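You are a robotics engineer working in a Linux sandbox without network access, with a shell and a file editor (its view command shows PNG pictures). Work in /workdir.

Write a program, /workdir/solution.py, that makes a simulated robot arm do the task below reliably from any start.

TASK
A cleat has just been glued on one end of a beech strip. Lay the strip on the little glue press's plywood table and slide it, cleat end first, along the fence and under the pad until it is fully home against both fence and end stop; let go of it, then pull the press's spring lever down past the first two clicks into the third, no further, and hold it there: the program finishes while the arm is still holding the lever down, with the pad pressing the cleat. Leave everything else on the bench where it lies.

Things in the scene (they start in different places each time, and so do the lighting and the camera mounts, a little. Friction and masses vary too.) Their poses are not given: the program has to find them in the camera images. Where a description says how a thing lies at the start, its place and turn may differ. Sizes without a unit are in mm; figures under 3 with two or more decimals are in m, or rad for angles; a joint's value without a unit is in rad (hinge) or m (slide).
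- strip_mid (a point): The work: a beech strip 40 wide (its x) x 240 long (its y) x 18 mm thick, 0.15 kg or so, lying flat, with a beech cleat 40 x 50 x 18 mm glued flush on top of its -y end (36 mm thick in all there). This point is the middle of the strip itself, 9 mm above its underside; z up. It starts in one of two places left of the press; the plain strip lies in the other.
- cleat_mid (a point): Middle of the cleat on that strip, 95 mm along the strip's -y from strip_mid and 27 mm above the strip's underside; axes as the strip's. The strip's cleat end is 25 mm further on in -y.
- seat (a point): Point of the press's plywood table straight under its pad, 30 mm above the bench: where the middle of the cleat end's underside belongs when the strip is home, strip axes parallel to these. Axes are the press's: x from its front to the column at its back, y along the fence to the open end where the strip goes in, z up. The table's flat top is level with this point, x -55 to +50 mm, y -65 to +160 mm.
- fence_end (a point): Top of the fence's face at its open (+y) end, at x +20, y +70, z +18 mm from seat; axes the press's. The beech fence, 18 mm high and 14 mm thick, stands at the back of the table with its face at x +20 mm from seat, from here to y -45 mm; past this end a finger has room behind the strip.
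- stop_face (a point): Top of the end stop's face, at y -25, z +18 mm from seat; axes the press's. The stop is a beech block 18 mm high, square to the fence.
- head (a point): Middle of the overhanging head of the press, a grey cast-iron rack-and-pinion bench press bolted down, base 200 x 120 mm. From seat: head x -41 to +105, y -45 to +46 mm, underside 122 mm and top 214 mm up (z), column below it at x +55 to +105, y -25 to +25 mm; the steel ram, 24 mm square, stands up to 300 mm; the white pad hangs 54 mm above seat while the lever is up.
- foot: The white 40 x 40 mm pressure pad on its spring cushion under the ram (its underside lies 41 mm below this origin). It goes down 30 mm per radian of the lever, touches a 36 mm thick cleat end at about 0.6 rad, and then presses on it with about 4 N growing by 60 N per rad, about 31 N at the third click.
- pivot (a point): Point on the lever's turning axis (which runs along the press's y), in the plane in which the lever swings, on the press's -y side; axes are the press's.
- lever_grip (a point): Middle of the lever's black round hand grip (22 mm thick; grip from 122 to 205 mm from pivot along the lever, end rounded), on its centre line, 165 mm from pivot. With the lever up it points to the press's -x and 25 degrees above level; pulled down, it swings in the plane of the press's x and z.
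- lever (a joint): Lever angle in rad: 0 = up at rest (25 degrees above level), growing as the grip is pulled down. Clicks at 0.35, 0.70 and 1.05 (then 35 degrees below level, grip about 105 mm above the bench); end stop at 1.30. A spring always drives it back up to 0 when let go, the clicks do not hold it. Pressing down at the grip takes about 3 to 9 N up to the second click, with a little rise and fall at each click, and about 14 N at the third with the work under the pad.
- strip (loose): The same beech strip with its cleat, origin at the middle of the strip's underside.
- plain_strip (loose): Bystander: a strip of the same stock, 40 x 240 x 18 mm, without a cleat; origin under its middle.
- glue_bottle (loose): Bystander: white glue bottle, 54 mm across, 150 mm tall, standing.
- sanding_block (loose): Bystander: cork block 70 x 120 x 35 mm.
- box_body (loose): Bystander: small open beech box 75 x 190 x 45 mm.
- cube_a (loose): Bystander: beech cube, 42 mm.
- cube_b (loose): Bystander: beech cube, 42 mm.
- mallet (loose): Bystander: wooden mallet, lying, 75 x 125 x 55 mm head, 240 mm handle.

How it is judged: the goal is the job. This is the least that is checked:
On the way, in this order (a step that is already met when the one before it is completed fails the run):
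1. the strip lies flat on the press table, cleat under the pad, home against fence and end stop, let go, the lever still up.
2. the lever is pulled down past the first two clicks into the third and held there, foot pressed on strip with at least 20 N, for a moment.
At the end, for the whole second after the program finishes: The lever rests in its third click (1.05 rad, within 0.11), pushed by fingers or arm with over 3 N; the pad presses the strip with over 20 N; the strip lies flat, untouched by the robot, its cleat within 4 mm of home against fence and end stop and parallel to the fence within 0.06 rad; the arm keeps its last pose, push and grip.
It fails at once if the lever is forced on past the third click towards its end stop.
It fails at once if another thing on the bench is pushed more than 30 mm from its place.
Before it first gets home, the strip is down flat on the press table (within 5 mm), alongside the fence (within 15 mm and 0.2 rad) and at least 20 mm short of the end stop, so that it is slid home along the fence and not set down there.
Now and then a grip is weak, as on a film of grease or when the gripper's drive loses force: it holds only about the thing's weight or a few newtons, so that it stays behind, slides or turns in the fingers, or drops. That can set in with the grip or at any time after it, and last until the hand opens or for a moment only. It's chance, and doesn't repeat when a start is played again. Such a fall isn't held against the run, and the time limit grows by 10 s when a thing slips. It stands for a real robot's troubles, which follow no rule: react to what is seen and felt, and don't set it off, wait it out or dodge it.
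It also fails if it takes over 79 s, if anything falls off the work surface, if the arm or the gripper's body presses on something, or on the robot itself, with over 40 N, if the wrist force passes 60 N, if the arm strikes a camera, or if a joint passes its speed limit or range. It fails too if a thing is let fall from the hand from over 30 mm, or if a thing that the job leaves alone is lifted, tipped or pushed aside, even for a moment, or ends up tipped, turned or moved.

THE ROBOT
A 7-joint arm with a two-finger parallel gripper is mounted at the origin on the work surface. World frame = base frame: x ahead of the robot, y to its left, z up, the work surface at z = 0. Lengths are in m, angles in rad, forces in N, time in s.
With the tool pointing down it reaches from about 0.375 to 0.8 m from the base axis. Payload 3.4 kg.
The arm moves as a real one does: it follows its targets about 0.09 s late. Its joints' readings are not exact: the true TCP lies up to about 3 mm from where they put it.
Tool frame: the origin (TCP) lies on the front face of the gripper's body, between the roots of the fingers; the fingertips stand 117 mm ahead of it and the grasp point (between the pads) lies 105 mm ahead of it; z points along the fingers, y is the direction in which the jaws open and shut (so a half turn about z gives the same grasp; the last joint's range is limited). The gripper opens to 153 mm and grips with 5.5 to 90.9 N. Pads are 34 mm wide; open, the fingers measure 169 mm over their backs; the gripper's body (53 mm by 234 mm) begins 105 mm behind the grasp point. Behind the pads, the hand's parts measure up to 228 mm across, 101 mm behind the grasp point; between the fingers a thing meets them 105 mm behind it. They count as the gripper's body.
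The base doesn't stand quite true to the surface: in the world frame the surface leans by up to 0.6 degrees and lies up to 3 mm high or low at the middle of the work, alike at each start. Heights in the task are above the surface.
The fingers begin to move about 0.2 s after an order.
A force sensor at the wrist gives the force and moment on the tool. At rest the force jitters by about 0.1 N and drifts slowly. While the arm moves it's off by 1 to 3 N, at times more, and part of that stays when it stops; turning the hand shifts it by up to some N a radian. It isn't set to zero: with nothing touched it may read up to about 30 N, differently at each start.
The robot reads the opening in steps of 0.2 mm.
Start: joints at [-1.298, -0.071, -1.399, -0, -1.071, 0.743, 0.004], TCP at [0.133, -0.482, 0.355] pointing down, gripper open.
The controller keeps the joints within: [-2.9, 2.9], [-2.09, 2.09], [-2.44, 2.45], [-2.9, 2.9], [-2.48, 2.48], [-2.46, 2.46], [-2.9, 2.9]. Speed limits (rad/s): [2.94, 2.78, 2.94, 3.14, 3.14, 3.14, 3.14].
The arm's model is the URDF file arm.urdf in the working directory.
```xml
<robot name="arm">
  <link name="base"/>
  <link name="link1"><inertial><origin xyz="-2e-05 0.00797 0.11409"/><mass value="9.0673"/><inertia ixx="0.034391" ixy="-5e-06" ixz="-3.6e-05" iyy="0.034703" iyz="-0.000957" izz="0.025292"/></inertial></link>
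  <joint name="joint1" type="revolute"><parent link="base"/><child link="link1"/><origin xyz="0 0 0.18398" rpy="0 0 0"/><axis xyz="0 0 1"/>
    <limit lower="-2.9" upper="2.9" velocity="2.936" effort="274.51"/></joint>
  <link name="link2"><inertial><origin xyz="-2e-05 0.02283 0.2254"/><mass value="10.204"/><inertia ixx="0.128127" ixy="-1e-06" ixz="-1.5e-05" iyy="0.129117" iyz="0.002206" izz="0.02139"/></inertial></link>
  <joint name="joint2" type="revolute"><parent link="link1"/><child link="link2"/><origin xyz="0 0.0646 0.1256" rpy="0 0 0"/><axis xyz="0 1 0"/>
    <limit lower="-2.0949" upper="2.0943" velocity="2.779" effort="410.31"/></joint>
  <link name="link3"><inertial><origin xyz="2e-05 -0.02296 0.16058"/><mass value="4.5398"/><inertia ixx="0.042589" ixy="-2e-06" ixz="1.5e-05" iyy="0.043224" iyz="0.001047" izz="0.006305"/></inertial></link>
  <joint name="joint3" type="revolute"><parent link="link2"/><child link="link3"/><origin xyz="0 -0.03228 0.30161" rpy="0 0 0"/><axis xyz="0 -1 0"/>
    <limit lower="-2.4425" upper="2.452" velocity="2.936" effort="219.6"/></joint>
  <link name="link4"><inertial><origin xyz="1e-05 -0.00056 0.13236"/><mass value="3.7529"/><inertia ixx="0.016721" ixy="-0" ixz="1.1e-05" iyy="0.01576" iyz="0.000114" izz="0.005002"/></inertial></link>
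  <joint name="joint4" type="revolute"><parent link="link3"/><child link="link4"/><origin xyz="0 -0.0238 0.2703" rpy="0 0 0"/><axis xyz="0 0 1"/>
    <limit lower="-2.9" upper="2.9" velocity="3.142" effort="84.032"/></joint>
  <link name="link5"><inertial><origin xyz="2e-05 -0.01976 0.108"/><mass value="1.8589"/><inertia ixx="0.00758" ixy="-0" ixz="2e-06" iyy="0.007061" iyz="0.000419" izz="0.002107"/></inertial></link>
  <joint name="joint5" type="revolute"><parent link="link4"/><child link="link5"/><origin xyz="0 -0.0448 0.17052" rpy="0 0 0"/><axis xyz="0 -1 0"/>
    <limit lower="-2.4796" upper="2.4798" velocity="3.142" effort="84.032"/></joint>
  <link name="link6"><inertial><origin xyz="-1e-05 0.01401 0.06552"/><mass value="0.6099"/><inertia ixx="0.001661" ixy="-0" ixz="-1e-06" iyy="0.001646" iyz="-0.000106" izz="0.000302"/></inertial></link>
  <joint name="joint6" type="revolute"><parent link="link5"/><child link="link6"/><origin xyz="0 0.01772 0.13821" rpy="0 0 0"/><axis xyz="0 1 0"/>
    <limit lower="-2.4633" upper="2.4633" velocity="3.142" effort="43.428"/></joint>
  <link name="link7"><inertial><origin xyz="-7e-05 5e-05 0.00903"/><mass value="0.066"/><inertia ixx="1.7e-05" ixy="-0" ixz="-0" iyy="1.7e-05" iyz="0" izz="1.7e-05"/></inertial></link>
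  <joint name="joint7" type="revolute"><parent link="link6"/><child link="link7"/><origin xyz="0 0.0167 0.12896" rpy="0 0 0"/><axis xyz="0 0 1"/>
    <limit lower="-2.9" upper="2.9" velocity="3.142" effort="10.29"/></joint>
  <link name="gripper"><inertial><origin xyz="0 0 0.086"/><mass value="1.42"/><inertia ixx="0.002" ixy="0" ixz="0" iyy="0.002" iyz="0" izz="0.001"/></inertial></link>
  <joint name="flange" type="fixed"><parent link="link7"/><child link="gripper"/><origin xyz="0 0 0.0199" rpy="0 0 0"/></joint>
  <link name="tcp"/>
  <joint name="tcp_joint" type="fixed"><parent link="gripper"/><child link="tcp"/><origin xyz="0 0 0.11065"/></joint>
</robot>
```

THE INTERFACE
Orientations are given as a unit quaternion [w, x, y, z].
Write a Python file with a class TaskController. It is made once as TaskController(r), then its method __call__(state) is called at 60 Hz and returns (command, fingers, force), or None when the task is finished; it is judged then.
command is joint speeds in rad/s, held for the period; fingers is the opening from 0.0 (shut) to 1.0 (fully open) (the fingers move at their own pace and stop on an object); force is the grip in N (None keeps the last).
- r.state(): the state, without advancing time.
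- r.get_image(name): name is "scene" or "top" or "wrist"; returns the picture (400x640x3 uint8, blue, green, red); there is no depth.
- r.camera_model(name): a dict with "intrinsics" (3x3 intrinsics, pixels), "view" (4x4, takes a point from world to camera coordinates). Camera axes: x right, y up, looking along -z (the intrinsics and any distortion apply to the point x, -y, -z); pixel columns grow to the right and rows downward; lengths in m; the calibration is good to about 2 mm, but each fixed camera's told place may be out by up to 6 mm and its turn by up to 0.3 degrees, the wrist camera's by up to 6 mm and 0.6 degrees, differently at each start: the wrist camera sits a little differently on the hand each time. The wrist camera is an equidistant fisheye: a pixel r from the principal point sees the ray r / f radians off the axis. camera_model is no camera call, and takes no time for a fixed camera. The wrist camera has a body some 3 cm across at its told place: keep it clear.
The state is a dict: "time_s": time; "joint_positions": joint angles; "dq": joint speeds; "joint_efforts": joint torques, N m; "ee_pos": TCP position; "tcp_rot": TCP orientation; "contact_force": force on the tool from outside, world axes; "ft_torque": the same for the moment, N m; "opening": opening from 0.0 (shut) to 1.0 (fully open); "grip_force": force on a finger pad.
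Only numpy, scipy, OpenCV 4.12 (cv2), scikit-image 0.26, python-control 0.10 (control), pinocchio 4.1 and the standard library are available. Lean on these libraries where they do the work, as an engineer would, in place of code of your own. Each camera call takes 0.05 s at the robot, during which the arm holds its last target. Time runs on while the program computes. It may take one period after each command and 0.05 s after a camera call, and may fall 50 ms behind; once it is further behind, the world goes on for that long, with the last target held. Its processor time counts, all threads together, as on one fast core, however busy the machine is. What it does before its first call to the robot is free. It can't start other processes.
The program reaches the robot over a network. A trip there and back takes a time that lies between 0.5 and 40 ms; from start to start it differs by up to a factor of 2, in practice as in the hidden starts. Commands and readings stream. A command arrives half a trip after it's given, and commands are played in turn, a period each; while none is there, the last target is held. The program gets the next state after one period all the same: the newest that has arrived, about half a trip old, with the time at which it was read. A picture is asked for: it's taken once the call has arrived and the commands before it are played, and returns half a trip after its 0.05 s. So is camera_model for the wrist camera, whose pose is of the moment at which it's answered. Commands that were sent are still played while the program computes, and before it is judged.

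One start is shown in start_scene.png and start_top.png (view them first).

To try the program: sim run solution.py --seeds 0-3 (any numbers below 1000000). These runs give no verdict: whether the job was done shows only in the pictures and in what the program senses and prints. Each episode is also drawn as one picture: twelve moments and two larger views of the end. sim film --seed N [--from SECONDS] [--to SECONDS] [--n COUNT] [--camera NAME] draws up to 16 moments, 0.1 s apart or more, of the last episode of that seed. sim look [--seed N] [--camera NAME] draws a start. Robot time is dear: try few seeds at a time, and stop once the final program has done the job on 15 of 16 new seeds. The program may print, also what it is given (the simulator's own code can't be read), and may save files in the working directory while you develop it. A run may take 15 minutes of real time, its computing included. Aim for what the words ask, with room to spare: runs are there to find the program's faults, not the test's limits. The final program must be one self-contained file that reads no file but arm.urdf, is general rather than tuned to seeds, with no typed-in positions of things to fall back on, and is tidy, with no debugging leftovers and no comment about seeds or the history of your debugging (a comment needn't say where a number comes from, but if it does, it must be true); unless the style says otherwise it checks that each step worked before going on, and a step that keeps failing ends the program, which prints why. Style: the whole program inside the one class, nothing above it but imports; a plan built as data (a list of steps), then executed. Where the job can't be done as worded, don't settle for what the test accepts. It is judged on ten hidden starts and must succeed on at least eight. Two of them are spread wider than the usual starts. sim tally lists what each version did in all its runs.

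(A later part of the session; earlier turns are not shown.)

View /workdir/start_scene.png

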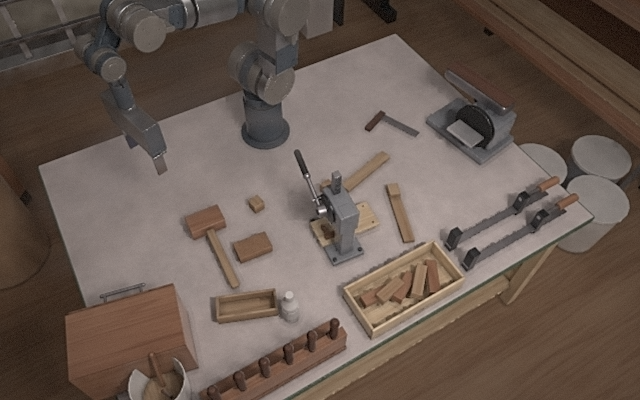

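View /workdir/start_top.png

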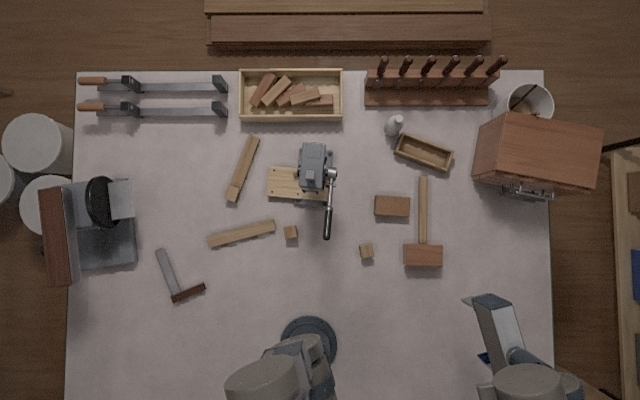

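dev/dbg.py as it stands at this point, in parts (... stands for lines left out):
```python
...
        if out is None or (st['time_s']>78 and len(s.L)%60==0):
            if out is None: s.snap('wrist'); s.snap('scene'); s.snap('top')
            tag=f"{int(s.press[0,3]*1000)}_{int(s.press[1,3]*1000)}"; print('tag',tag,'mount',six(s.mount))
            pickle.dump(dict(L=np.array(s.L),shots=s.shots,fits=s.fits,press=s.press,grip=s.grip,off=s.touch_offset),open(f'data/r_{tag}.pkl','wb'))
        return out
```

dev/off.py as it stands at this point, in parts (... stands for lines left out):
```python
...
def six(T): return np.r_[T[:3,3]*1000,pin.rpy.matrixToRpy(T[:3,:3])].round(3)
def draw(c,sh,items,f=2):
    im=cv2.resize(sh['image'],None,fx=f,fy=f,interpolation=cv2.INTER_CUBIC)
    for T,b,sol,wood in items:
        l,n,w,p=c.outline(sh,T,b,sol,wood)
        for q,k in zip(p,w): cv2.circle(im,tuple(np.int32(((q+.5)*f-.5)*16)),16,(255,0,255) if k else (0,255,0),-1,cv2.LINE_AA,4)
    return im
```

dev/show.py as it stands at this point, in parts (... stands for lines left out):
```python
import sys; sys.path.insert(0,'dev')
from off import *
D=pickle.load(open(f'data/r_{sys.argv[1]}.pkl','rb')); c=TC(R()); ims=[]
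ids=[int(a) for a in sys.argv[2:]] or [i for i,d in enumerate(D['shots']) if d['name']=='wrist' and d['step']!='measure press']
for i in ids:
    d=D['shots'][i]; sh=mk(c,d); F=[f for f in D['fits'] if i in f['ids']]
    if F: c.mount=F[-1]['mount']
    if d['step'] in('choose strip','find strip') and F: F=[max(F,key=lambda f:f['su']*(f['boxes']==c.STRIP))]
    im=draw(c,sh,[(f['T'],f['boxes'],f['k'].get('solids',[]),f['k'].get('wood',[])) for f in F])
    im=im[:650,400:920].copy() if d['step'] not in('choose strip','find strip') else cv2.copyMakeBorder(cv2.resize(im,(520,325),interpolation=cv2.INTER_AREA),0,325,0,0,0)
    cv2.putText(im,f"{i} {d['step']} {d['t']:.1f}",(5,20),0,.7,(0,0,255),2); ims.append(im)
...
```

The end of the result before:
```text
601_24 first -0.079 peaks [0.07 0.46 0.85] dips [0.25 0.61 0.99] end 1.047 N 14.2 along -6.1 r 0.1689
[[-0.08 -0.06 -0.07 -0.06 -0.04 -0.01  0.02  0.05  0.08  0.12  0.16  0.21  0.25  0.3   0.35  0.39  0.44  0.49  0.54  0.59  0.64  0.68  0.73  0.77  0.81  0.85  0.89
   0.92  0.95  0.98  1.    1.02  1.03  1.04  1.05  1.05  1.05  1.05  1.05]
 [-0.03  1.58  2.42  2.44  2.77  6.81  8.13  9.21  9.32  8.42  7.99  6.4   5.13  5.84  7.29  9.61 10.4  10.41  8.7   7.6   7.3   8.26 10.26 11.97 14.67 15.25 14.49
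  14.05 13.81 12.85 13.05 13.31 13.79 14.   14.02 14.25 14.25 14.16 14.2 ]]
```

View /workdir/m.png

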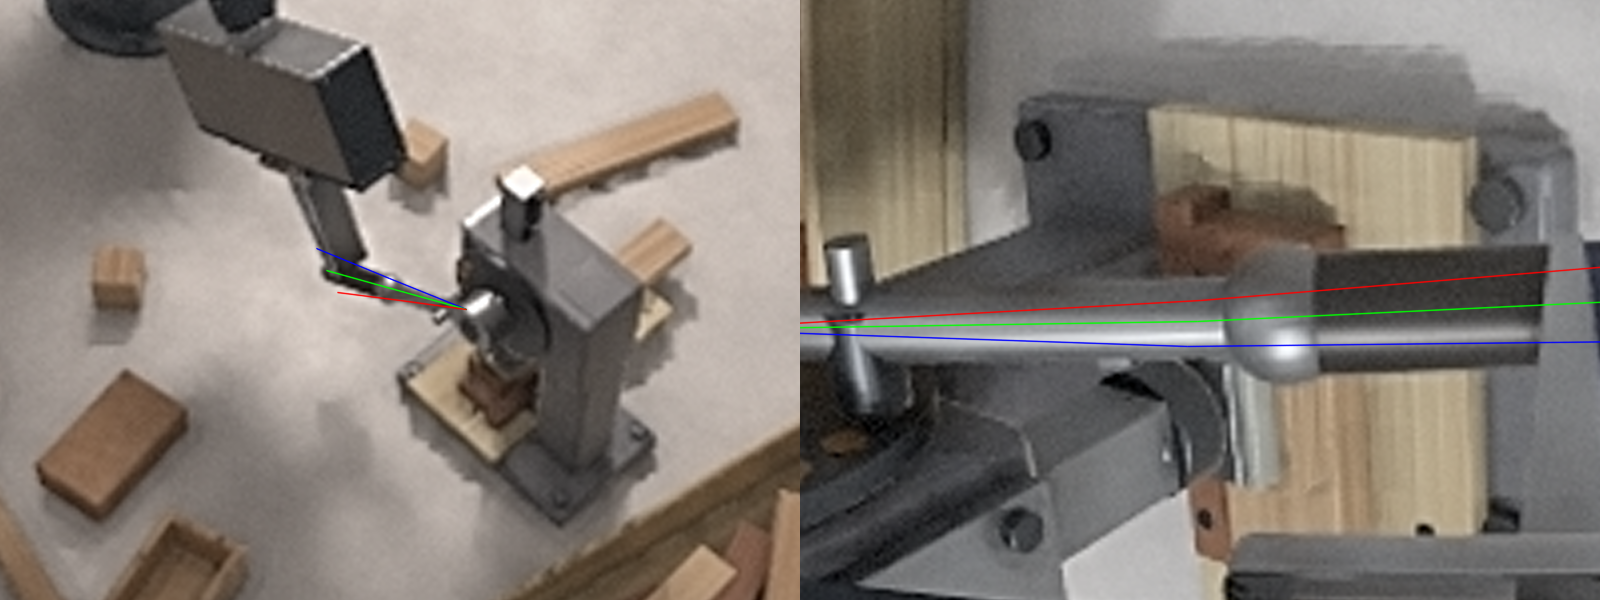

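```bash
cd /workdir; python3 - <<'E'
s=open('solution.py').read()
def between(a,b,new):
    global s
    i=s.index(a); j=s.index(b,i); s=s[:i]+new+s[j:]
def rep(a,b):
    global s
    assert a in s,a
    s=s.replace(a,b)
rep("JAW_GAP = 0.064\n","""JAW_GAP = 0.060
    HAND_POINTS = np.array([(x, y, z) for x in (-.03, .03) for y in (-.12, -.06, 0, .06, .12) for z in (-.1, -.19)]
                           + [(-.1, .016, -.19), (0, -.085, .012), (0, 0, .012), (0, .085, .012)])
""")
rep("    HOME_Y = 0.095\n    LAY = (-0.011, 0.155)","    LEVER = ((-.19, .04, -.09, -.045, .14, .27),)\n    HOME_Y = 0.095\n    LAY = (-0.011, 0.152)")
rep("""        self.candidates = self.clutter = self.origin = None
""","""        self.candidates = self.clutter = self.zero = None
        self.trail = []
""")
rep("self.press = self.grip = self.strip = self.plain = self.in_hand = None","self.press = self.grip = self.strip = self.plain = self.in_hand = self.origin = None")
between("    def choose_strip","    # ------------------------------------------------------------------ places",'''    def choose_strip(self):
        """Tell the cleated strip from the plain one, and its cleat end from its tail."""
        shots = []
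        for frame in self.candidates:
            yield from self.travel(self.side_view(frame))
            shots.append((yield from self.look()))
        sigma = [.01, .01, .004, .005, .005, .05]
        plain = [self.fit(frame, self.PLAIN, shots, sigma) for frame in self.candidates]
        options = []
        for index, (frame, support) in enumerate(plain):
            for turn in (0, np.pi):
                fitted, cleated = self.fit(frame @ self.frame(yaw=turn), self.STRIP, shots, sigma, reach=(6, 4, 3))
                options.append((cleated - support, cleated, index, fitted))
        options.sort(key=lambda option: -option[0])
        gain, support, index, frame = options[0]
        if support < 0.6 or gain - options[1][0] < 0.04:
            self.candidates.reverse()
            raise self.Failed("cannot tell where the cleat is")
        self.strip, self.plain = frame, plain[1 - index][0]
        x, y = self.cells_in(self.candidates[index])
        self.clutter[(abs(x) < 0.036) & (abs(y) < 0.138)] = 0

    def find_strip(self):
        """Look for the strip along the way that it was last taken."""
        self.fingers = 1.0
        trail = np.array(self.trail)
        x, y = (trail.min(axis=0) + trail.max(axis=0)) / 2
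        yield from self.move(self.pose + [0, 0, 0.04, 0, 0, 0])
        yield from self.travel([max(x - 0.02, 0.4), max(y, self.press[1, 3] + 0.22), 0.33, np.pi, 0, 0])
        shots = [(yield from self.look())]

        # Wood that was there from the start, and what the hand or the press hides, says nothing.
        z = 0.03
        evidence = self.plan_view(shots[0], np.clip(shots[0]["wood"] / 0.1 - 1, -1, 1), z)
        cells = np.dstack([*self.GRID, np.full_like(self.GRID[0], z)]).reshape(-1, 3)
        hidden = self.hidden(shots[0], cells, [(self.press, self.IRON)]).reshape(evidence.shape)
        evidence[hidden | (cv2.dilate(self.clutter, np.ones((5, 5))) > 0.5) & (evidence > 0)] = 0
        yaws = np.arange(0, np.pi, np.pi / 60)
        scores = (self.match(evidence, [(-.02, .02, -.12, .12, 1)], yaws)
                  + self.match(np.maximum(evidence, 0), [(-.045, -.03, -.12, .12, -.4), (.03, .045, -.12, .12, -.4)], yaws))
        distance = np.min([np.hypot(self.GRID[0] - x, self.GRID[1] - y) for x, y in trail], axis=0)
        rough, score = self.peak(scores - 5 * np.maximum(distance - 0.12, 0), yaws, 0)
        if score < 0.08:
            raise self.Failed("the strip is not to be seen")

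        yield from self.travel(self.side_view(rough))
        shots.append((yield from self.look()))
        starts = [rough @ self.frame(y=y, z=z, yaw=turn)
                  for turn in (0, np.pi) for y in (-0.015, 0.015) for z in (0.005, 0.025)]
        frame, support = self.best_fit(starts, shots, [.02, .02, .02, .15, .04, .1])
        if support < 0.5:
            raise self.Failed("the strip does not lie cleat up")
        self.strip = frame

    def pick(self):
        """Take the strip near its centre of mass, where it is least apt to turn in the fingers, and lift it."""
        self.origin = self.strip
        along = max((self.BALANCE_Y + shift for shift in (0, .015, -.015, .03, -.028, .045, .06)), key=self.finger_room)
        goal = self.grasp_pose(along)
        if abs(self.wrist_turn(goal)) > self.WRIST_TURN:
            goal = self.grasp_pose(along, reverse=True)
        yield from self.take(goal, 60.0)
        lift = max(0.056 - self.origin[2, 3], 0.025) + 0.12 * abs(self.origin[2, 1])
        yield from self.move(self.pose + [0, 0, lift, 0, 0, 0], speed=0.15)
        fault = yield from self.check_in_hand()
        if fault or self.grip_weak():
            yield from self.set_down(lift)
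            raise self.Failed(fault or "the grip is weak")

    def carry(self):
        """Bring the strip over the press table, beside the fence and short of the pad."""
        goal = self.holding(self.press @ self.frame(*self.LAY, 0.026))
        yield from self.move(self.route(goal, loaded=True), goal, speed=0.3, watch=self.watch_load)
        if self.hand_empty():
            raise self.Failed("the strip fell from the fingers")
        fault = yield from self.check_in_hand()
        if fault:
            yield from self.set_down(0.026)
            raise self.Failed(fault)

    def lay(self):
        """Set the strip down on the table, and see that it lies there."""
        goal = self.holding(self.press @ self.frame(*self.LAY, 0))
        yield from self.move(np.r_[goal[:2], self.pose[2], goal[3:]], speed=0.1)
        yield from self.set_down(self.pose[2] - goal[2])
        yield from self.inspect(self.LAY[1], self.LAY[1])
        if not self.strip_on_table():
            raise self.Failed("the strip is not lying on the press table")

    def slide_home(self):
        """Take the strip behind the fence's end, bring it to the fence and along it to the stop."""
        x, y, _ = self.in_press(self.strip[:3, 3])
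        yield from self.take(self.grasp_pose(self.SLIDE_Y), 40.0)
        square = self.holding(self.press @ self.frame(min(x, -0.003), max(y, self.HOME_Y + 0.006), 0))
        square[2], square[4:] = self.pose[2], 0
        yield from self.move(square, speed=0.05, turn=0.3)
        yield from self.slide(-min(x, -0.003), max(y - self.HOME_Y, 0.006))
        reached = self.in_press((self.hand() @ self.in_hand)[:3, 3])[1]
        yield from self.let_go()
        yield from self.inspect(min(reached, y), y)
        if not self.strip_on_table():
            raise self.Failed("the strip is not lying on the press table")
        cleat = np.linalg.inv(self.press) @ self.strip @ self.frame(y=-self.HOME_Y)
        gap, skew = np.hypot(*cleat[:2, 3]), abs(self.yaw_of(cleat))
        if gap > 0.003 or skew > 0.035:
            raise self.Failed(f"the cleat is {1000 * gap:.1f} mm from home and {skew:.3f} rad askew")

    def pull_lever(self):
        """Push the grip down its arc with the shut fingertips and stay there."""
        self.fingers, self.force = 0.0, 40.0
        above = self.on_lever(-0.12)
        yield from self.travel(np.r_[above[:2], above[2] + 0.05, above[3:]])
        yield from self.move(above, speed=0.15)
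        yield from self.feel_zero()
        angle, ticks = -0.12, round(3.6 / self.DT)
        for u in np.arange(1, ticks + 1) / ticks:
            if np.linalg.norm(self.felt()) > 32:
                break
            angle = -0.12 + (self.THIRD_CLICK + 0.12) * u * u * (3 - 2 * u)
            yield self.track(self.on_lever(angle), 0.01 * np.sin(np.pi * u))
        yield from self.settle()
        push = np.linalg.norm((yield from self.mean_force(0.3)) - self.zero)
        lag = np.linalg.norm(self.hand()[:3, 3] - self.on_lever(self.THIRD_CLICK)[:3])
        if push < 9 or lag > 0.01:
            for back in np.linspace(angle, -0.12, round(2.5 / self.DT)):
                yield self.track(self.on_lever(back))
            yield from self.move(above + [0, 0, 0.05, 0, 0, 0])
            raise self.Failed(f"the lever answers with {push:.0f} N at {angle:.2f} rad")

    # ------------------------------------------------------------------ handling the strip

    def strip_known(self):
        return self.strip is not None

    def strip_on_table(self):
        if self.strip is None:
            return False
        seen = np.linalg.inv(self.press) @ self.strip
        return (-0.05 < seen[0, 3] < 0.015 and seen[1, 3] < 0.178 and abs(seen[2, 3]) < 0.008
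                and seen[2, 2] > np.cos(0.07) and abs(self.yaw_of(seen)) < 0.3)

    def finger_room(self, along):
        """Gap, as far as it matters, between the plain strip and open fingers at a place along the strip."""
        reach = self.JAW_GAP / 2 + 0.01
        corners = np.array([(side * x, along + y, 0, 1) for side in (-1, 1) for x in (0.02, reach) for y in (-.017, .017)])
        local = corners @ (np.linalg.inv(self.plain) @ self.strip).T
        return np.clip(np.max(np.abs(local[:, :2]) - [0.02, 0.12], axis=1).min(), 0, 0.004)

    def grasp_pose(self, along, reverse=False):
        """Hand pose across the strip, fingertips level with its underside.

        The wrist camera goes to the tail's side. Where the last joint cannot turn that far, the hand
        is reversed and leans towards the tail, so that the camera still clears the press's head.
        """
        heading, lean = (np.pi / 2, 0.25) if reverse else (-np.pi / 2, 0.0)
        height = self.TIP * np.cos(lean) + 0.017 * np.sin(lean)
        pose = self.pose_of(self.strip @ self.hand_frame([0, along, height, heading, lean, 0]))
        pose[5] = 0
        return pose

    def take(self, goal, force):
        """Lower the open fingers beside the strip until they feel what it lies on, and close them."""
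        strip, self.strip, self.trail = self.strip, None, [goal[:2]]
        up = np.array([0, 0, 1, 0, 0, 0])
        doubt = 0.007 if self.touch_offset else 0.011
        expected = goal + up * self.touch_offset
        self.fingers = self.JAW_GAP / self.STROKE
        yield from self.travel(expected + up * 0.06)
        yield from self.move(expected + up * 0.024, speed=0.15)
        touched = yield from self.descend(0.024 + doubt, 0.024 - doubt / 2)
        early = self.hand()[2, 3] - expected[2]
        if touched and early > doubt + 0.002:
            yield from self.move(self.pose + up * 0.03)
            raise self.Failed("the fingers landed on something beside the strip")
        if touched:
            self.touch_offset += early
        yield from self.move(self.pose + up * (0.002 if touched else doubt))
        self.fingers, self.force = 0.0, force
        yield from self.fingers_settle()
        self.in_hand = self.centred(np.linalg.inv(self.hand_frame(goal + up * 0.002)) @ strip)
        width = self.state["opening"] * self.STROKE
        if abs(width - 0.04) > 0.005:
            yield from self.let_go()
            raise self.Failed(f"the fingers closed to {1000 * width:.0f} mm, not on the strip's width")

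    @staticmethod
    def centred(in_hand):
        """The strip's frame in the hand once the pads have squared and centred it."""
        along, frame = in_hand[:3, 1] * [1, 0, 1], in_hand.copy()
        frame[:3, 0] = [0, np.sign(in_hand[1, 0]), 0]
        frame[:3, 1] = along / np.linalg.norm(along)
        frame[:3, 2] = np.cross(frame[:3, 0], frame[:3, 1])
        frame[1, 3] = 0
        return frame

    def holding(self, strip):
        """Hand pose that brings the held strip to a frame."""
        return self.pose_of(strip @ np.linalg.inv(self.in_hand)) + [0, 0, self.touch_offset, 0, 0, 0]

    def hand_empty(self):
        return self.state["opening"] * self.STROKE < 0.033

    def grip_weak(self):
        return self.state["grip_force"] < 0.4 * self.force

    def watch_load(self):
        """Note where the strip has been taken; true once it has left the fingers."""
        if np.linalg.norm(self.pose[:2] - self.trail[-1]) > 0.03:
            self.trail.append(self.pose[:2])
        return self.hand_empty()

    def check_in_hand(self):
        """What is wrong with the way the strip sits in the fingers, if anything. A slide is allowed for."""
        shot = yield from self.look()
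        if self.hand_empty():
            return "the strip slipped from the fingers"
        held = shot["hand"] @ self.in_hand
        starts = [held @ self.frame(y=y) for y in (0, -0.015, 0.015)]
        seen, support = self.best_fit(starts, [shot], [.004, .01, .003, .1, .01, .02])
        shift = np.linalg.inv(held) @ seen
        if support < 0.65 or abs(shift[2, 1]) > 0.1 or abs(shift[2, 3]) > 0.008:
            return "the strip has slipped in the fingers"
        if abs(shift[1, 3]) > 0.005:
            self.in_hand = self.in_hand @ self.frame(y=shift[1, 3])
        return None

    def set_down(self, height):
        """Lower the strip by about a height until it is borne, and let go."""
        floor = self.pose[2] - height
        if not self.hand_empty():
            yield from self.descend(height + 0.007, height - 0.005)
            left = self.pose[2] - floor
            if left > 0.005:
                # One end is down first: a light grip lets the strip turn level on the rest of the way.
                self.force = 6.0
                yield from self.descend(left + 0.005, 0, tare=False)
        yield from self.let_go()

    def let_go(self):
        self.fingers = self.JAW_GAP / self.STROKE
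        yield from self.fingers_settle()
        yield from self.move(self.pose + [0, 0, 0.04, 0, 0, 0], speed=0.2)

    def inspect(self, near, far):
        """Measure the strip on the table, its middle thought to be between two distances from the seat."""
        yield from self.travel(self.at_press(-.005, .115, .14, 1.5 * np.pi))
        shot = yield from self.look()
        starts = [self.press @ self.frame(-0.005, y) for y in np.arange(near - 0.012, far + 0.02, 0.014)]
        strip, support = self.best_fit(starts, [shot], [.008, .008, .001, .003, .003, .03])
        self.strip = strip if support > 0.55 else None

    def slide(self, to_fence, to_stop):
        """Bear lightly on the fence, keep the strip's weight on the table, and move in until the stop is felt."""
        axes = self.press[:3, :3]
        start, shift = self.pose, np.zeros(3)
        force, on_fence, on_stop = np.zeros(3), False, False
        for _ in range(round(10 / self.DT)):
            force += 0.3 * (self.felt() @ axes - force)
            on_fence = on_fence or (force[0] < -2.5 and shift[0] > to_fence - 0.003) or shift[0] > to_fence + 0.005
            on_stop = on_stop or (force[1] > 6 and -shift[1] > to_stop - 0.008) or force[1] > 15
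            if self.grip_weak() or -shift[1] > to_stop + 0.006 or (on_stop and force[1] < 4.5):
                return
            inwards = 0 if not on_fence else -0.002 if on_stop else 0.025 if -shift[1] < to_stop - 0.008 else 0.007
            across = 0.012 if shift[0] < to_fence - 0.003 and force[0] > -6 else 0.0013 * (3.5 + force[0])
            shift += np.array([max(across, -0.006), -inwards, np.clip(0.0004 * force[2], -0.002, 0.004)]) * self.DT
            shift[0], shift[2] = min(shift[0], to_fence + 0.006), np.clip(shift[2], -0.002, 0.0025)
            yield self.track(start + np.r_[axes @ shift, 0, 0, 0])

''')
rep("self.touch_offset = None","self.touch_offset = 0.0")
rep("self.in_hand = self.origin = None","self.in_hand = None")
rep("        self.origin = self.strip\n","        lift = max(0.056 - self.strip[2, 3], 0.025) + 0.12 * abs(self.strip[2, 1])\n")
rep("        lift = max(0.056 - self.origin[2, 3], 0.025) + 0.12 * abs(self.origin[2, 1])\n","")
between("    def on_lever","    # ------------------------------------------------------------------ motion",'''    def on_lever(self, angle):
        """Hand pose with the fingertips on the grip at a lever angle, leaning so as to clear the press's head."""
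        pivot = self.grip @ self.frame(x=self.GRIP_ARM)
        contact = pivot @ self.frame(pitch=-angle) @ [-self.GRIP_ARM, 0, self.GRIP_RADIUS, 1]
        pose = np.r_[contact[:3], self.yaw_of(self.press) + np.pi / 2, 0, 0.15 - 0.6 * angle]
        pose[:3] -= self.TIP * self.hand_frame(pose)[:3, 2]
        pose[2] += self.touch_offset
        return pose

    def route(self, goal, loaded=False):
        """Control pose of a short curve to a goal that keeps clear of the press.

        With the strip in hand the curve stays low and passes over as little else as it can.
        """
        start = self.pose
        top = max(start[2], goal[2])
        if loaded:
            grid = np.arange(.3, .75, .04), np.arange(-.05, .55, .04), [top]
        else:
            x, y = (start[:2] + goal[:2]) / 2
            grid = [x - .1, x], y + np.array([0, .1, .2, .35]), [top, top + .1, top + .25, top + .4]
        x, y, z, share = (values.ravel() for values in np.meshgrid(*grid, np.linspace(0, 1, 5)))
        control = start + share[:, None] * (goal - start)
        control[:, :3] = np.c_[x, y, z]
        u = np.linspace(0, 1, 24)[1:-1, None, None]
        path = (1 - u) ** 2 * start + 2 * u * (1 - u) * control + u * u * goal

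        def sweep(points):
            """Plan places (complex) and heights that points of the hand take along each curve."""
            lean = self.hand_frame([0, 0, 0, 0, *(start[4:] + goal[4:]) / 2])[:3, :3]
            x, y, z = lean @ points.T
            return path[..., :1] + 1j * path[..., 1:2] + np.exp(1j * path[..., 3:4]) * (x + 1j * y), path[..., 2:3] + z

        def crowding(places, heights, boxes, margin):
            local = (places - complex(*self.press[:2, 3])) * np.exp(-1j * self.yaw_of(self.press))
            x, y, z = local.real, local.imag, heights - self.press[2, 3]
            gaps = [np.maximum.reduce([x0 - x, x - x1, y0 - y, y - y1, z0 - z, z - z1]).min(axis=(0, 2))
                    for x0, x1, y0, y1, z0, z1 in boxes]
            return np.maximum(margin - np.min(gaps, axis=0), 0)

        length = np.linalg.norm(np.diff(path[..., :3], axis=0), axis=2).sum(axis=0)
        cramped = np.maximum(0.36 - np.hypot(path[..., 0], path[..., 1]), 0).max(axis=0)
        twisted = np.maximum(np.abs(self.wrist_turn(path.T)) - self.WRIST_TURN, 0).max(axis=1)
        cost = (0.1 * length + 0.01 * abs(share - 0.5) + 2 * cramped + 2 * twisted
                + 20 * crowding(*sweep(self.HAND_POINTS), self.IRON + self.LEVER, 0.025))
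        if loaded:
            edges = np.array([(x, y, 0.034 * (y < -0.07), 1) for x in (-.024, .024) for y in np.linspace(-.125, .125, 9)])
            places, heights = sweep((edges @ self.in_hand.T)[:, :3])
            cells = tuple(np.clip((value - grid[0, 0]) / self.CELL, 0, size - 1).astype(int)
                          for value, grid, size in zip((places.real, places.imag), self.GRID, self.clutter.shape))
            x, y = self.cells_in(self.press)
            # The press table is a good place to be over; far back on the bench, things stand tall.
            weight = np.where(self.GRID[0] > 0.78, 10, (y > 0.172) | (x < -0.07) | (x > 0.02))
            cost += (self.clutter * weight)[cells].mean(axis=(0, 2)) + 20 * crowding(places, heights, self.IRON, 0.006)
        return control[cost.argmin()]

''')
between("    def move(","    # ------------------------------------------------------------------ geometry",'''    def move(self, *poses, speed=0.45, turn=1.5, watch=None):
        """Minimum-jerk move to the last pose; a pose before it is the control point of a curve.

        It ends early if watch() turns true.
        """
        start, goal = self.pose, np.array(poses[-1], float)
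        control = np.array(poses[0], float) if len(poses) > 1 else (start + goal) / 2

        def curve(s):
            return (1 - s) ** 2 * start + 2 * s * (1 - s) * control + s * s * goal

        steps = np.diff(curve(np.linspace(0, 1, 21)[:, None]), axis=0)
        length = np.linalg.norm(steps[:, :3], axis=1).sum()
        swing = np.abs(steps[:, 3:]).sum(axis=0).max()
        duration = max(1.4 * length / speed, 1.4 * swing / turn, np.sqrt(5 * length), np.sqrt(swing), 0.2)
        ticks = int(duration / self.DT) + 1
        for u in np.arange(1, ticks + 1) / ticks:
            relax = 0.03 * np.sin(np.pi * u) ** 2 * min(1, length / 0.2)
            yield self.track(curve(u ** 3 * (10 - 15 * u + 6 * u * u)), relax)
            if watch and watch():
                return

    def travel(self, goal):
        goal = np.array(goal, float)
        yield from self.move(self.route(goal), goal)

    def descend(self, distance, brisk, tare=True):
        """Go down, briskly at first, until something bears the hand, then ease off. Tells whether it did."""
        if tare:
            yield from self.feel_zero()
        start = self.pose[2]
        while self.felt()[2] < 4.5:
            gone = start - self.pose[2]
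            if gone > distance:
                return False
            yield self.track(self.pose - [0, 0, (0.018 if gone < brisk else 0.008) * self.DT, 0, 0, 0])
        for _ in range(round(0.8 / self.DT)):
            if self.felt()[2] < 3:
                break
            yield self.track(self.pose + [0, 0, 0.0004 * self.felt()[2] * self.DT, 0, 0, 0])
        return True

    def wait(self, seconds):
        for _ in range(round(seconds / self.DT)):
            yield np.zeros(7)

    def settle(self):
        yield from self.wait(0.12)
        still = 0
        for speeds in self.wait(0.6):
            still = still + 1 if np.abs(self.state["dq"]).max() < 0.015 else 0
            if still > 3:
                return
            yield speeds

    def fingers_settle(self):
        yield from self.wait(0.3)
        openings = []
        for speeds in self.wait(1.5):
            openings.append(self.state["opening"])
            if len(openings) > 7 and np.ptp(openings[-8:]) < 0.002:
                return
            yield speeds

    def mean_force(self, seconds):
        forces = []
        for speeds in self.wait(seconds):
            yield speeds
            forces.append(self.state["contact_force"])
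        return np.mean(forces, axis=0)

    def feel_zero(self):
        yield from self.settle()
        self.zero = yield from self.mean_force(0.12)

    def felt(self):
        return self.state["contact_force"] - self.zero

''')
rep("""[.01, .01, .004, .005, .005, .05],
                                       solids=self.press_solids(), calibrate=True)""","""[.01, .01, .004, .005, .005, .05],
                                       calibrate=True)""")
between("    def outline(","    def edges(",'''    def hidden(self, shot, points, bodies):
        """Which points a wrist picture does not show: out of frame, or behind the hand or other bodies."""
        pixels = self.project(shot, points)
        return (np.any((pixels < 4) | (pixels > [635, 395]), axis=1)
                | self.blocked(self.eye(shot), points, [*bodies, (shot["hand"], shot["hand_boxes"])]))

    def outline(self, shot, frame, boxes, wood):
        """Visible outline of a body: its points in own axes and in pixels, their outward normals in the
        picture, their weights (ends count for more than sides) and whether other wood lies behind them."""
        eye = self.eye(shot)
        local_eye = (eye - frame[:3, 3]) @ frame[:3, :3]
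        rows = []
        for box in boxes:
            bounds = np.reshape(box, (3, 2))
            facing = (local_eye[:, None] - bounds) * [-1, 1] > 0
            for axis, a, b in ((0, 1, 2), (1, 0, 2), (2, 0, 1)):
                along = np.arange(bounds[axis, 0] + 0.004, bounds[axis, 1] - 0.003, 0.004)
                for i, j in np.ndindex(2, 2):
                    if facing[a, i] != facing[b, j]:
                        row = np.zeros((len(along), 3, 3))
                        row[:, 0, axis], row[:, 0, a], row[:, 0, b] = along, bounds[a, i], bounds[b, j]
                        row[:, 1, axis], row[:, 2, a], row[:, 2, b] = 1, 2 * i - 1, 2 * j - 1
                        rows.append(row)
        local, tangent, outward = np.concatenate(rows).transpose(1, 0, 2)
        points = local @ frame[:3, :3].T + frame[:3, 3]
        outside = points + 0.002 * outward @ frame[:3, :3].T
        pixels = self.project(shot, points)
        normals = (self.project(shot, points + 0.001 * tangent @ frame[:3, :3].T) - pixels) @ [[0, 1], [-1, 0]]
        normals *= np.sign(np.sum(normals * (self.project(shot, outside) - pixels), axis=1))[:, None]
        normals /= np.linalg.norm(normals, axis=1)[:, None] + 1e-12
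        keep = ~(self.hidden(shot, outside + [0, 0, 0.004], [(self.press, self.IRON), *wood])
                 | self.blocked(eye, outside, [(frame, boxes)], beyond=True))
        weights = 1 + 3 * tangent[:, 0] if boxes in (self.STRIP, self.PLAIN) else np.ones(len(local))
        on_wood = self.blocked(eye, outside, wood, beyond=True)
        return local[keep], pixels[keep], normals[keep], weights[keep], on_wood[keep]

''')
rep('''    def project(self''','''    def eye(self, shot):
        return np.linalg.inv(self.view(shot))[:3, 3]

    def project(self''')
s=s[:s.index("    def fit(")]+'''    def fit(self, frame, boxes, shots, sigma, wood=(), cue="wood", reach=(14, 9, 5, 3), calibrate=False):
        """Refine a body's frame so that its outline meets the edges in wrist pictures.

        sigma says how far each of its six freedoms may stray. With calibrate, the wrist camera's
        mount is refined too. Returns the frame and the share of the outline that the pictures bear out.
        """
        mount = self.mount
        # Unknowns, in units of sigma: the body's pose, the blur of edges in pixels, the camera's mount.
        sigma = np.r_[sigma, 0.5, [.003, .003, .002, .005, .005, .005] if calibrate else []]
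        guess, support = np.zeros(len(sigma)), 0.0

        def misses(unknowns):
            delta = unknowns * sigma
            body = frame @ self.nudge(delta)
            camera = self.nudge(delta[7:]) @ mount if calibrate else mount
            return delta[6] + np.concatenate([
                np.sum((self.project(shot, local @ body[:3, :3].T + body[:3, 3], camera @ shot["view"]) - found)
                       * normals, axis=1) for shot, local, normals, found in matches])

        def residuals(unknowns):
            miss = misses(unknowns)
            return np.r_[0.5 * np.sign(miss) * np.sqrt(np.log1p((4 * miss / radius) ** 2)), unknowns]

        for radius in reach:
            matches, matched, total = [], [], 0
            for shot in shots:
                local, pixels, normals, weights, on_wood = self.outline(shot, frame @ self.nudge(guess * sigma), boxes, wood)
                if len(local):
                    offsets, good = self.edges(shot, pixels, normals, on_wood, cue, radius)
                    matches.append((shot, local[good], normals[good], (pixels + offsets[:, None] * normals)[good]))
                    matched.extend(weights[good])
                    total += weights.sum()
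            if len(matched) < 10:
                return frame, 0.0
            guess = least_squares(residuals, guess, max_nfev=6, ftol=1e-3).x
            support = np.exp(-(misses(guess) / 1.5) ** 2) @ matched / total
            if calibrate:
                self.mount = self.nudge((guess * sigma)[7:]) @ mount
        return frame @ self.nudge(guess * sigma), support

    def best_fit(self, starts, shots, sigma):
        """The best fit of the cleated strip from several first guesses."""
        wood = [(self.press, self.TABLE + self.FENCE), (self.plain, self.PLAIN)]
        return max((self.fit(start, self.STRIP, shots, sigma, wood) for start in starts), key=lambda fit: fit[1])
'''
rep("from scipy.spatial.transform import Rotation\n","")
open('solution.py','w').write(s)

s=open('dev/dbg.py').read()
between("    def fit(","    def __call__",'''    def fit(s,frame,boxes,shots,sigma,wood=(),**k):
        T,su=super().fit(frame,boxes,shots,sigma,wood,**k)
        s.fits.append(dict(start=frame,T=T,boxes=boxes,ids=[x['id'] for x in shots],sigma=sigma,wood=wood,k=k,mount=s.mount,su=su,step=s.cur,press=s.press))
        if boxes in(s.TABLE,s.GRIP): print('    fit',round(su,2),six(np.linalg.inv(s.press)@T)[[0,1,2,5]],end='' if boxes==s.TABLE else '\\n')
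        elif s.cur=='choose strip': print('    su',round(su,2),end='')
        return T,su
    def best_fit(s,starts,shots,sigma):
        T,su=super().best_fit(starts,shots,sigma)
        print('    best',np.round([f['su'] for f in s.fits[-len(starts):]],2),'in press',six(np.linalg.inv(s.press)@T),*(['shift',six(np.linalg.inv(starts[0])@T)[1:4]] if len(starts)==3 and s.cur in('pick','carry') else []))
        return T,su
    def descend(s,dist,*a,**k):
        p=s.pose.copy(); f=yield from super().descend(dist,*a,**k)
        print('    down',f,round(1000*(p-s.pose)[2],1),'of',round(dist*1000,1),'off',round(1000*s.touch_offset,1),'pitch',s.pose[4].round(2))
        return f
    def slide(s,*a):
        t=s.state['time_s']; yield from super().slide(*a)
        print('    slide',round(s.state['time_s']-t,1),'s, hand',s.in_press(s.hand()[:3,3])*1000,'F',s.felt()@s.press[:3,:3],'grip',round(s.state['grip_force'],1))
''')
rep("press=s.press,grip=s.grip","press=s.press,plain=s.plain,clutter=s.clutter,grip=s.grip")
open('dev/dbg.py','w').write(s)
s=open('dev/off.py').read()
rep("for T,b,sol,wood in items:","for T,b,wood in items:"); rep("l,n,w,p=c.outline(sh,T,b,sol,wood)","l,p,n,_,w=c.outline(sh,T,b,wood)")
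open('dev/off.py','w').write(s)
s=open('dev/show.py').read()
rep("c=TC(R());","c=TC(R()); c.press=D['press'];"); rep("if d['step'] in('choose strip','find strip') and F:","if F:"); rep("f['k'].get('solids',[]),f['k'].get('wood',[])","f['wood']")
open('dev/show.py','w').write(s)
E
sim run dev/dbg.py --seeds 0,2,12
```

```text
seed 0: ran (46.38 s, 0.41 s of it while the program computed)
  peaks (forces smoothed over 0.04 s; joint_speed as a share of its limit): {'wrist_N': 12.92, 'joint_speed': 0.72}
  printed:
    [0.0] survey
    [0.1] measure press
        fit 0.89 [-5.774 -1.83   1.066  0.002]    fit 0.83 [-138.528  -61.377  238.327    0.001]
    [5.2] choose strip
        su 0.97    su 0.81    su 0.71    su 0.79    su 0.94    su 0.78[7.6] pick
        down True 25.3 of 35.0 off 0.0 pitch -0.0
        best [0.98 0.56 0.91] in press [-93.465 504.523  22.174   0.044  -0.002   2.793] shift [ 1.66  -0.658  0.043]
    [15.6] carry
        best [0.94 0.5  0.83] in press [ -8.949 153.906  25.78   -0.019  -0.001   0.003] shift [ 1.887  0.969 -0.018]
    [19.1] lay
        down True 26.2 of 33.0 off -1.8 pitch -0.0
        best [0.77 0.78 0.77] in press [ -9.335 153.86   -0.68    0.      0.      0.005]
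    [24.3] slide home
        down True 25.3 of 31.0 off -1.8 pitch -0.0
        slide 5.3 s, hand [ -0.909 103.922  11.154] F [-2.83   4.194 -0.368] grip 39.9
        best [0.79 0.79 0.51 0.49 0.47 0.44 0.46] in press [ 0.231 96.467 -0.132  0.    -0.     0.   ]
    [36.8] pull lever
    Done: the strip is home and the lever is held in its third click.
    tag 541_-204 mount [ 0.977 -3.387 -0.123 -0.004  0.003  0.001]
seed 2: ran (43.15 s, 0.53 s of it while the program computed)
  peaks (forces smoothed over 0.04 s; joint_speed as a share of its limit): {'wrist_N': 14.56, 'joint_speed': 0.59}
  printed:
    [0.0] survey
    [0.1] measure press
        fit 0.86 [-10.479  -4.549  -1.117  -0.015]    fit 0.84 [-137.17   -60.4    237.812    0.001]
    [5.1] choose strip
        su 0.88    su 0.82    su 0.74    su 0.74    su 0.76    su 0.91[7.9] pick
        down True 25.5 of 35.0 off 0.0 pitch -0.0
        best [0.99 0.57 0.9 ] in press [ 22.889 486.388  23.689  -0.006   0.002  -0.034] shift [-0.777 -1.413 -0.006]
    [14.2] carry
        best [0.97 0.55 0.87] in press [-11.451 152.531  24.019  -0.024  -0.002  -0.001] shift [-0.872 -0.679 -0.024]
    [16.4] lay
        down True 24.0 of 33.0 off -2.0 pitch -0.0
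        best [0.66 0.89 0.84] in press [-10.995 151.733  -0.9     0.     -0.     -0.   ]
    [21.1] slide home
        down True 22.5 of 31.0 off -2.0 pitch -0.0
        slide 5.7 s, hand [  0.929 103.97   13.579] F [-2.869  4.064 -0.944] grip 40.0
        best [0.84 0.85 0.57 0.54 0.52 0.56 0.53] in press [ 0.266 95.599 -0.103  0.     0.    -0.002]
    [33.6] pull lever
    Done: the strip is home and the lever is held in its third click.
    tag 516_-190 mount [ 1.212 -3.376 -0.655 -0.002 -0.004  0.001]
seed 12: ran (45.34 s, 0.55 s of it while the program computed)
  peaks (forces smoothed over 0.04 s; joint_speed as a share of its limit): {'wrist_N': 12.62, 'joint_speed': 0.77}
  printed:
    [0.0] survey
    [0.1] measure press
        fit 0.84 [ 1.225 -4.596 -0.172  0.026]    fit 0.84 [-137.072  -62.895  239.448    0.002]
    [5.5] choose strip
        su 0.8    su 0.72    su 0.63    su 0.81    su 0.59    su 0.78.5 s, choose strip: cannot tell where the cleat is
    [8.5] choose strip
        su 0.67    su 0.92    su 0.68    su 0.78    su 0.63    su 0.87[10.5] pick
        down True 29.0 of 35.0 off 0.0 pitch -0.0
        best [0.95 0.52 0.85] in press [ 30.918 293.56   22.518  -0.025  -0.     -1.443] shift [ 0.171  1.988 -0.02 ]
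    [17.5] carry
        best [0.95 0.53 0.87] in press [ -8.564 153.336  22.781   0.007  -0.002  -0.002] shift [0.123 1.359 0.006]
    [19.3] lay
        down True 22.2 of 33.0 off -5.4 pitch -0.0
        best [0.92 0.92 0.7 ] in press [ -9.303 152.363  -0.037   0.      0.     -0.002]
    [23.8] slide home
        down True 21.4 of 31.0 off -5.4 pitch -0.0
        slide 5.2 s, hand [ -0.302 104.989  12.14 ] F [-2.832  4.111 -0.184] grip 39.9
        best [0.86 0.86 0.57 0.56 0.6  0.57 0.47] in press [ 0.725 96.219 -0.017  0.     0.    -0.009]
    [35.8] pull lever
    Done: the strip is home and the lever is held in its third click.
    tag 564_27 mount [-1.843 -0.491 -0.088  0.002  0.001  0.001]
seed 0 drawn, picture: /workdir/pics/film_8_0.png
seed 2 drawn, picture: /workdir/pics/film_8_2.png
seed 12 drawn, picture: /workdir/pics/film_8_12.png
3 run
```

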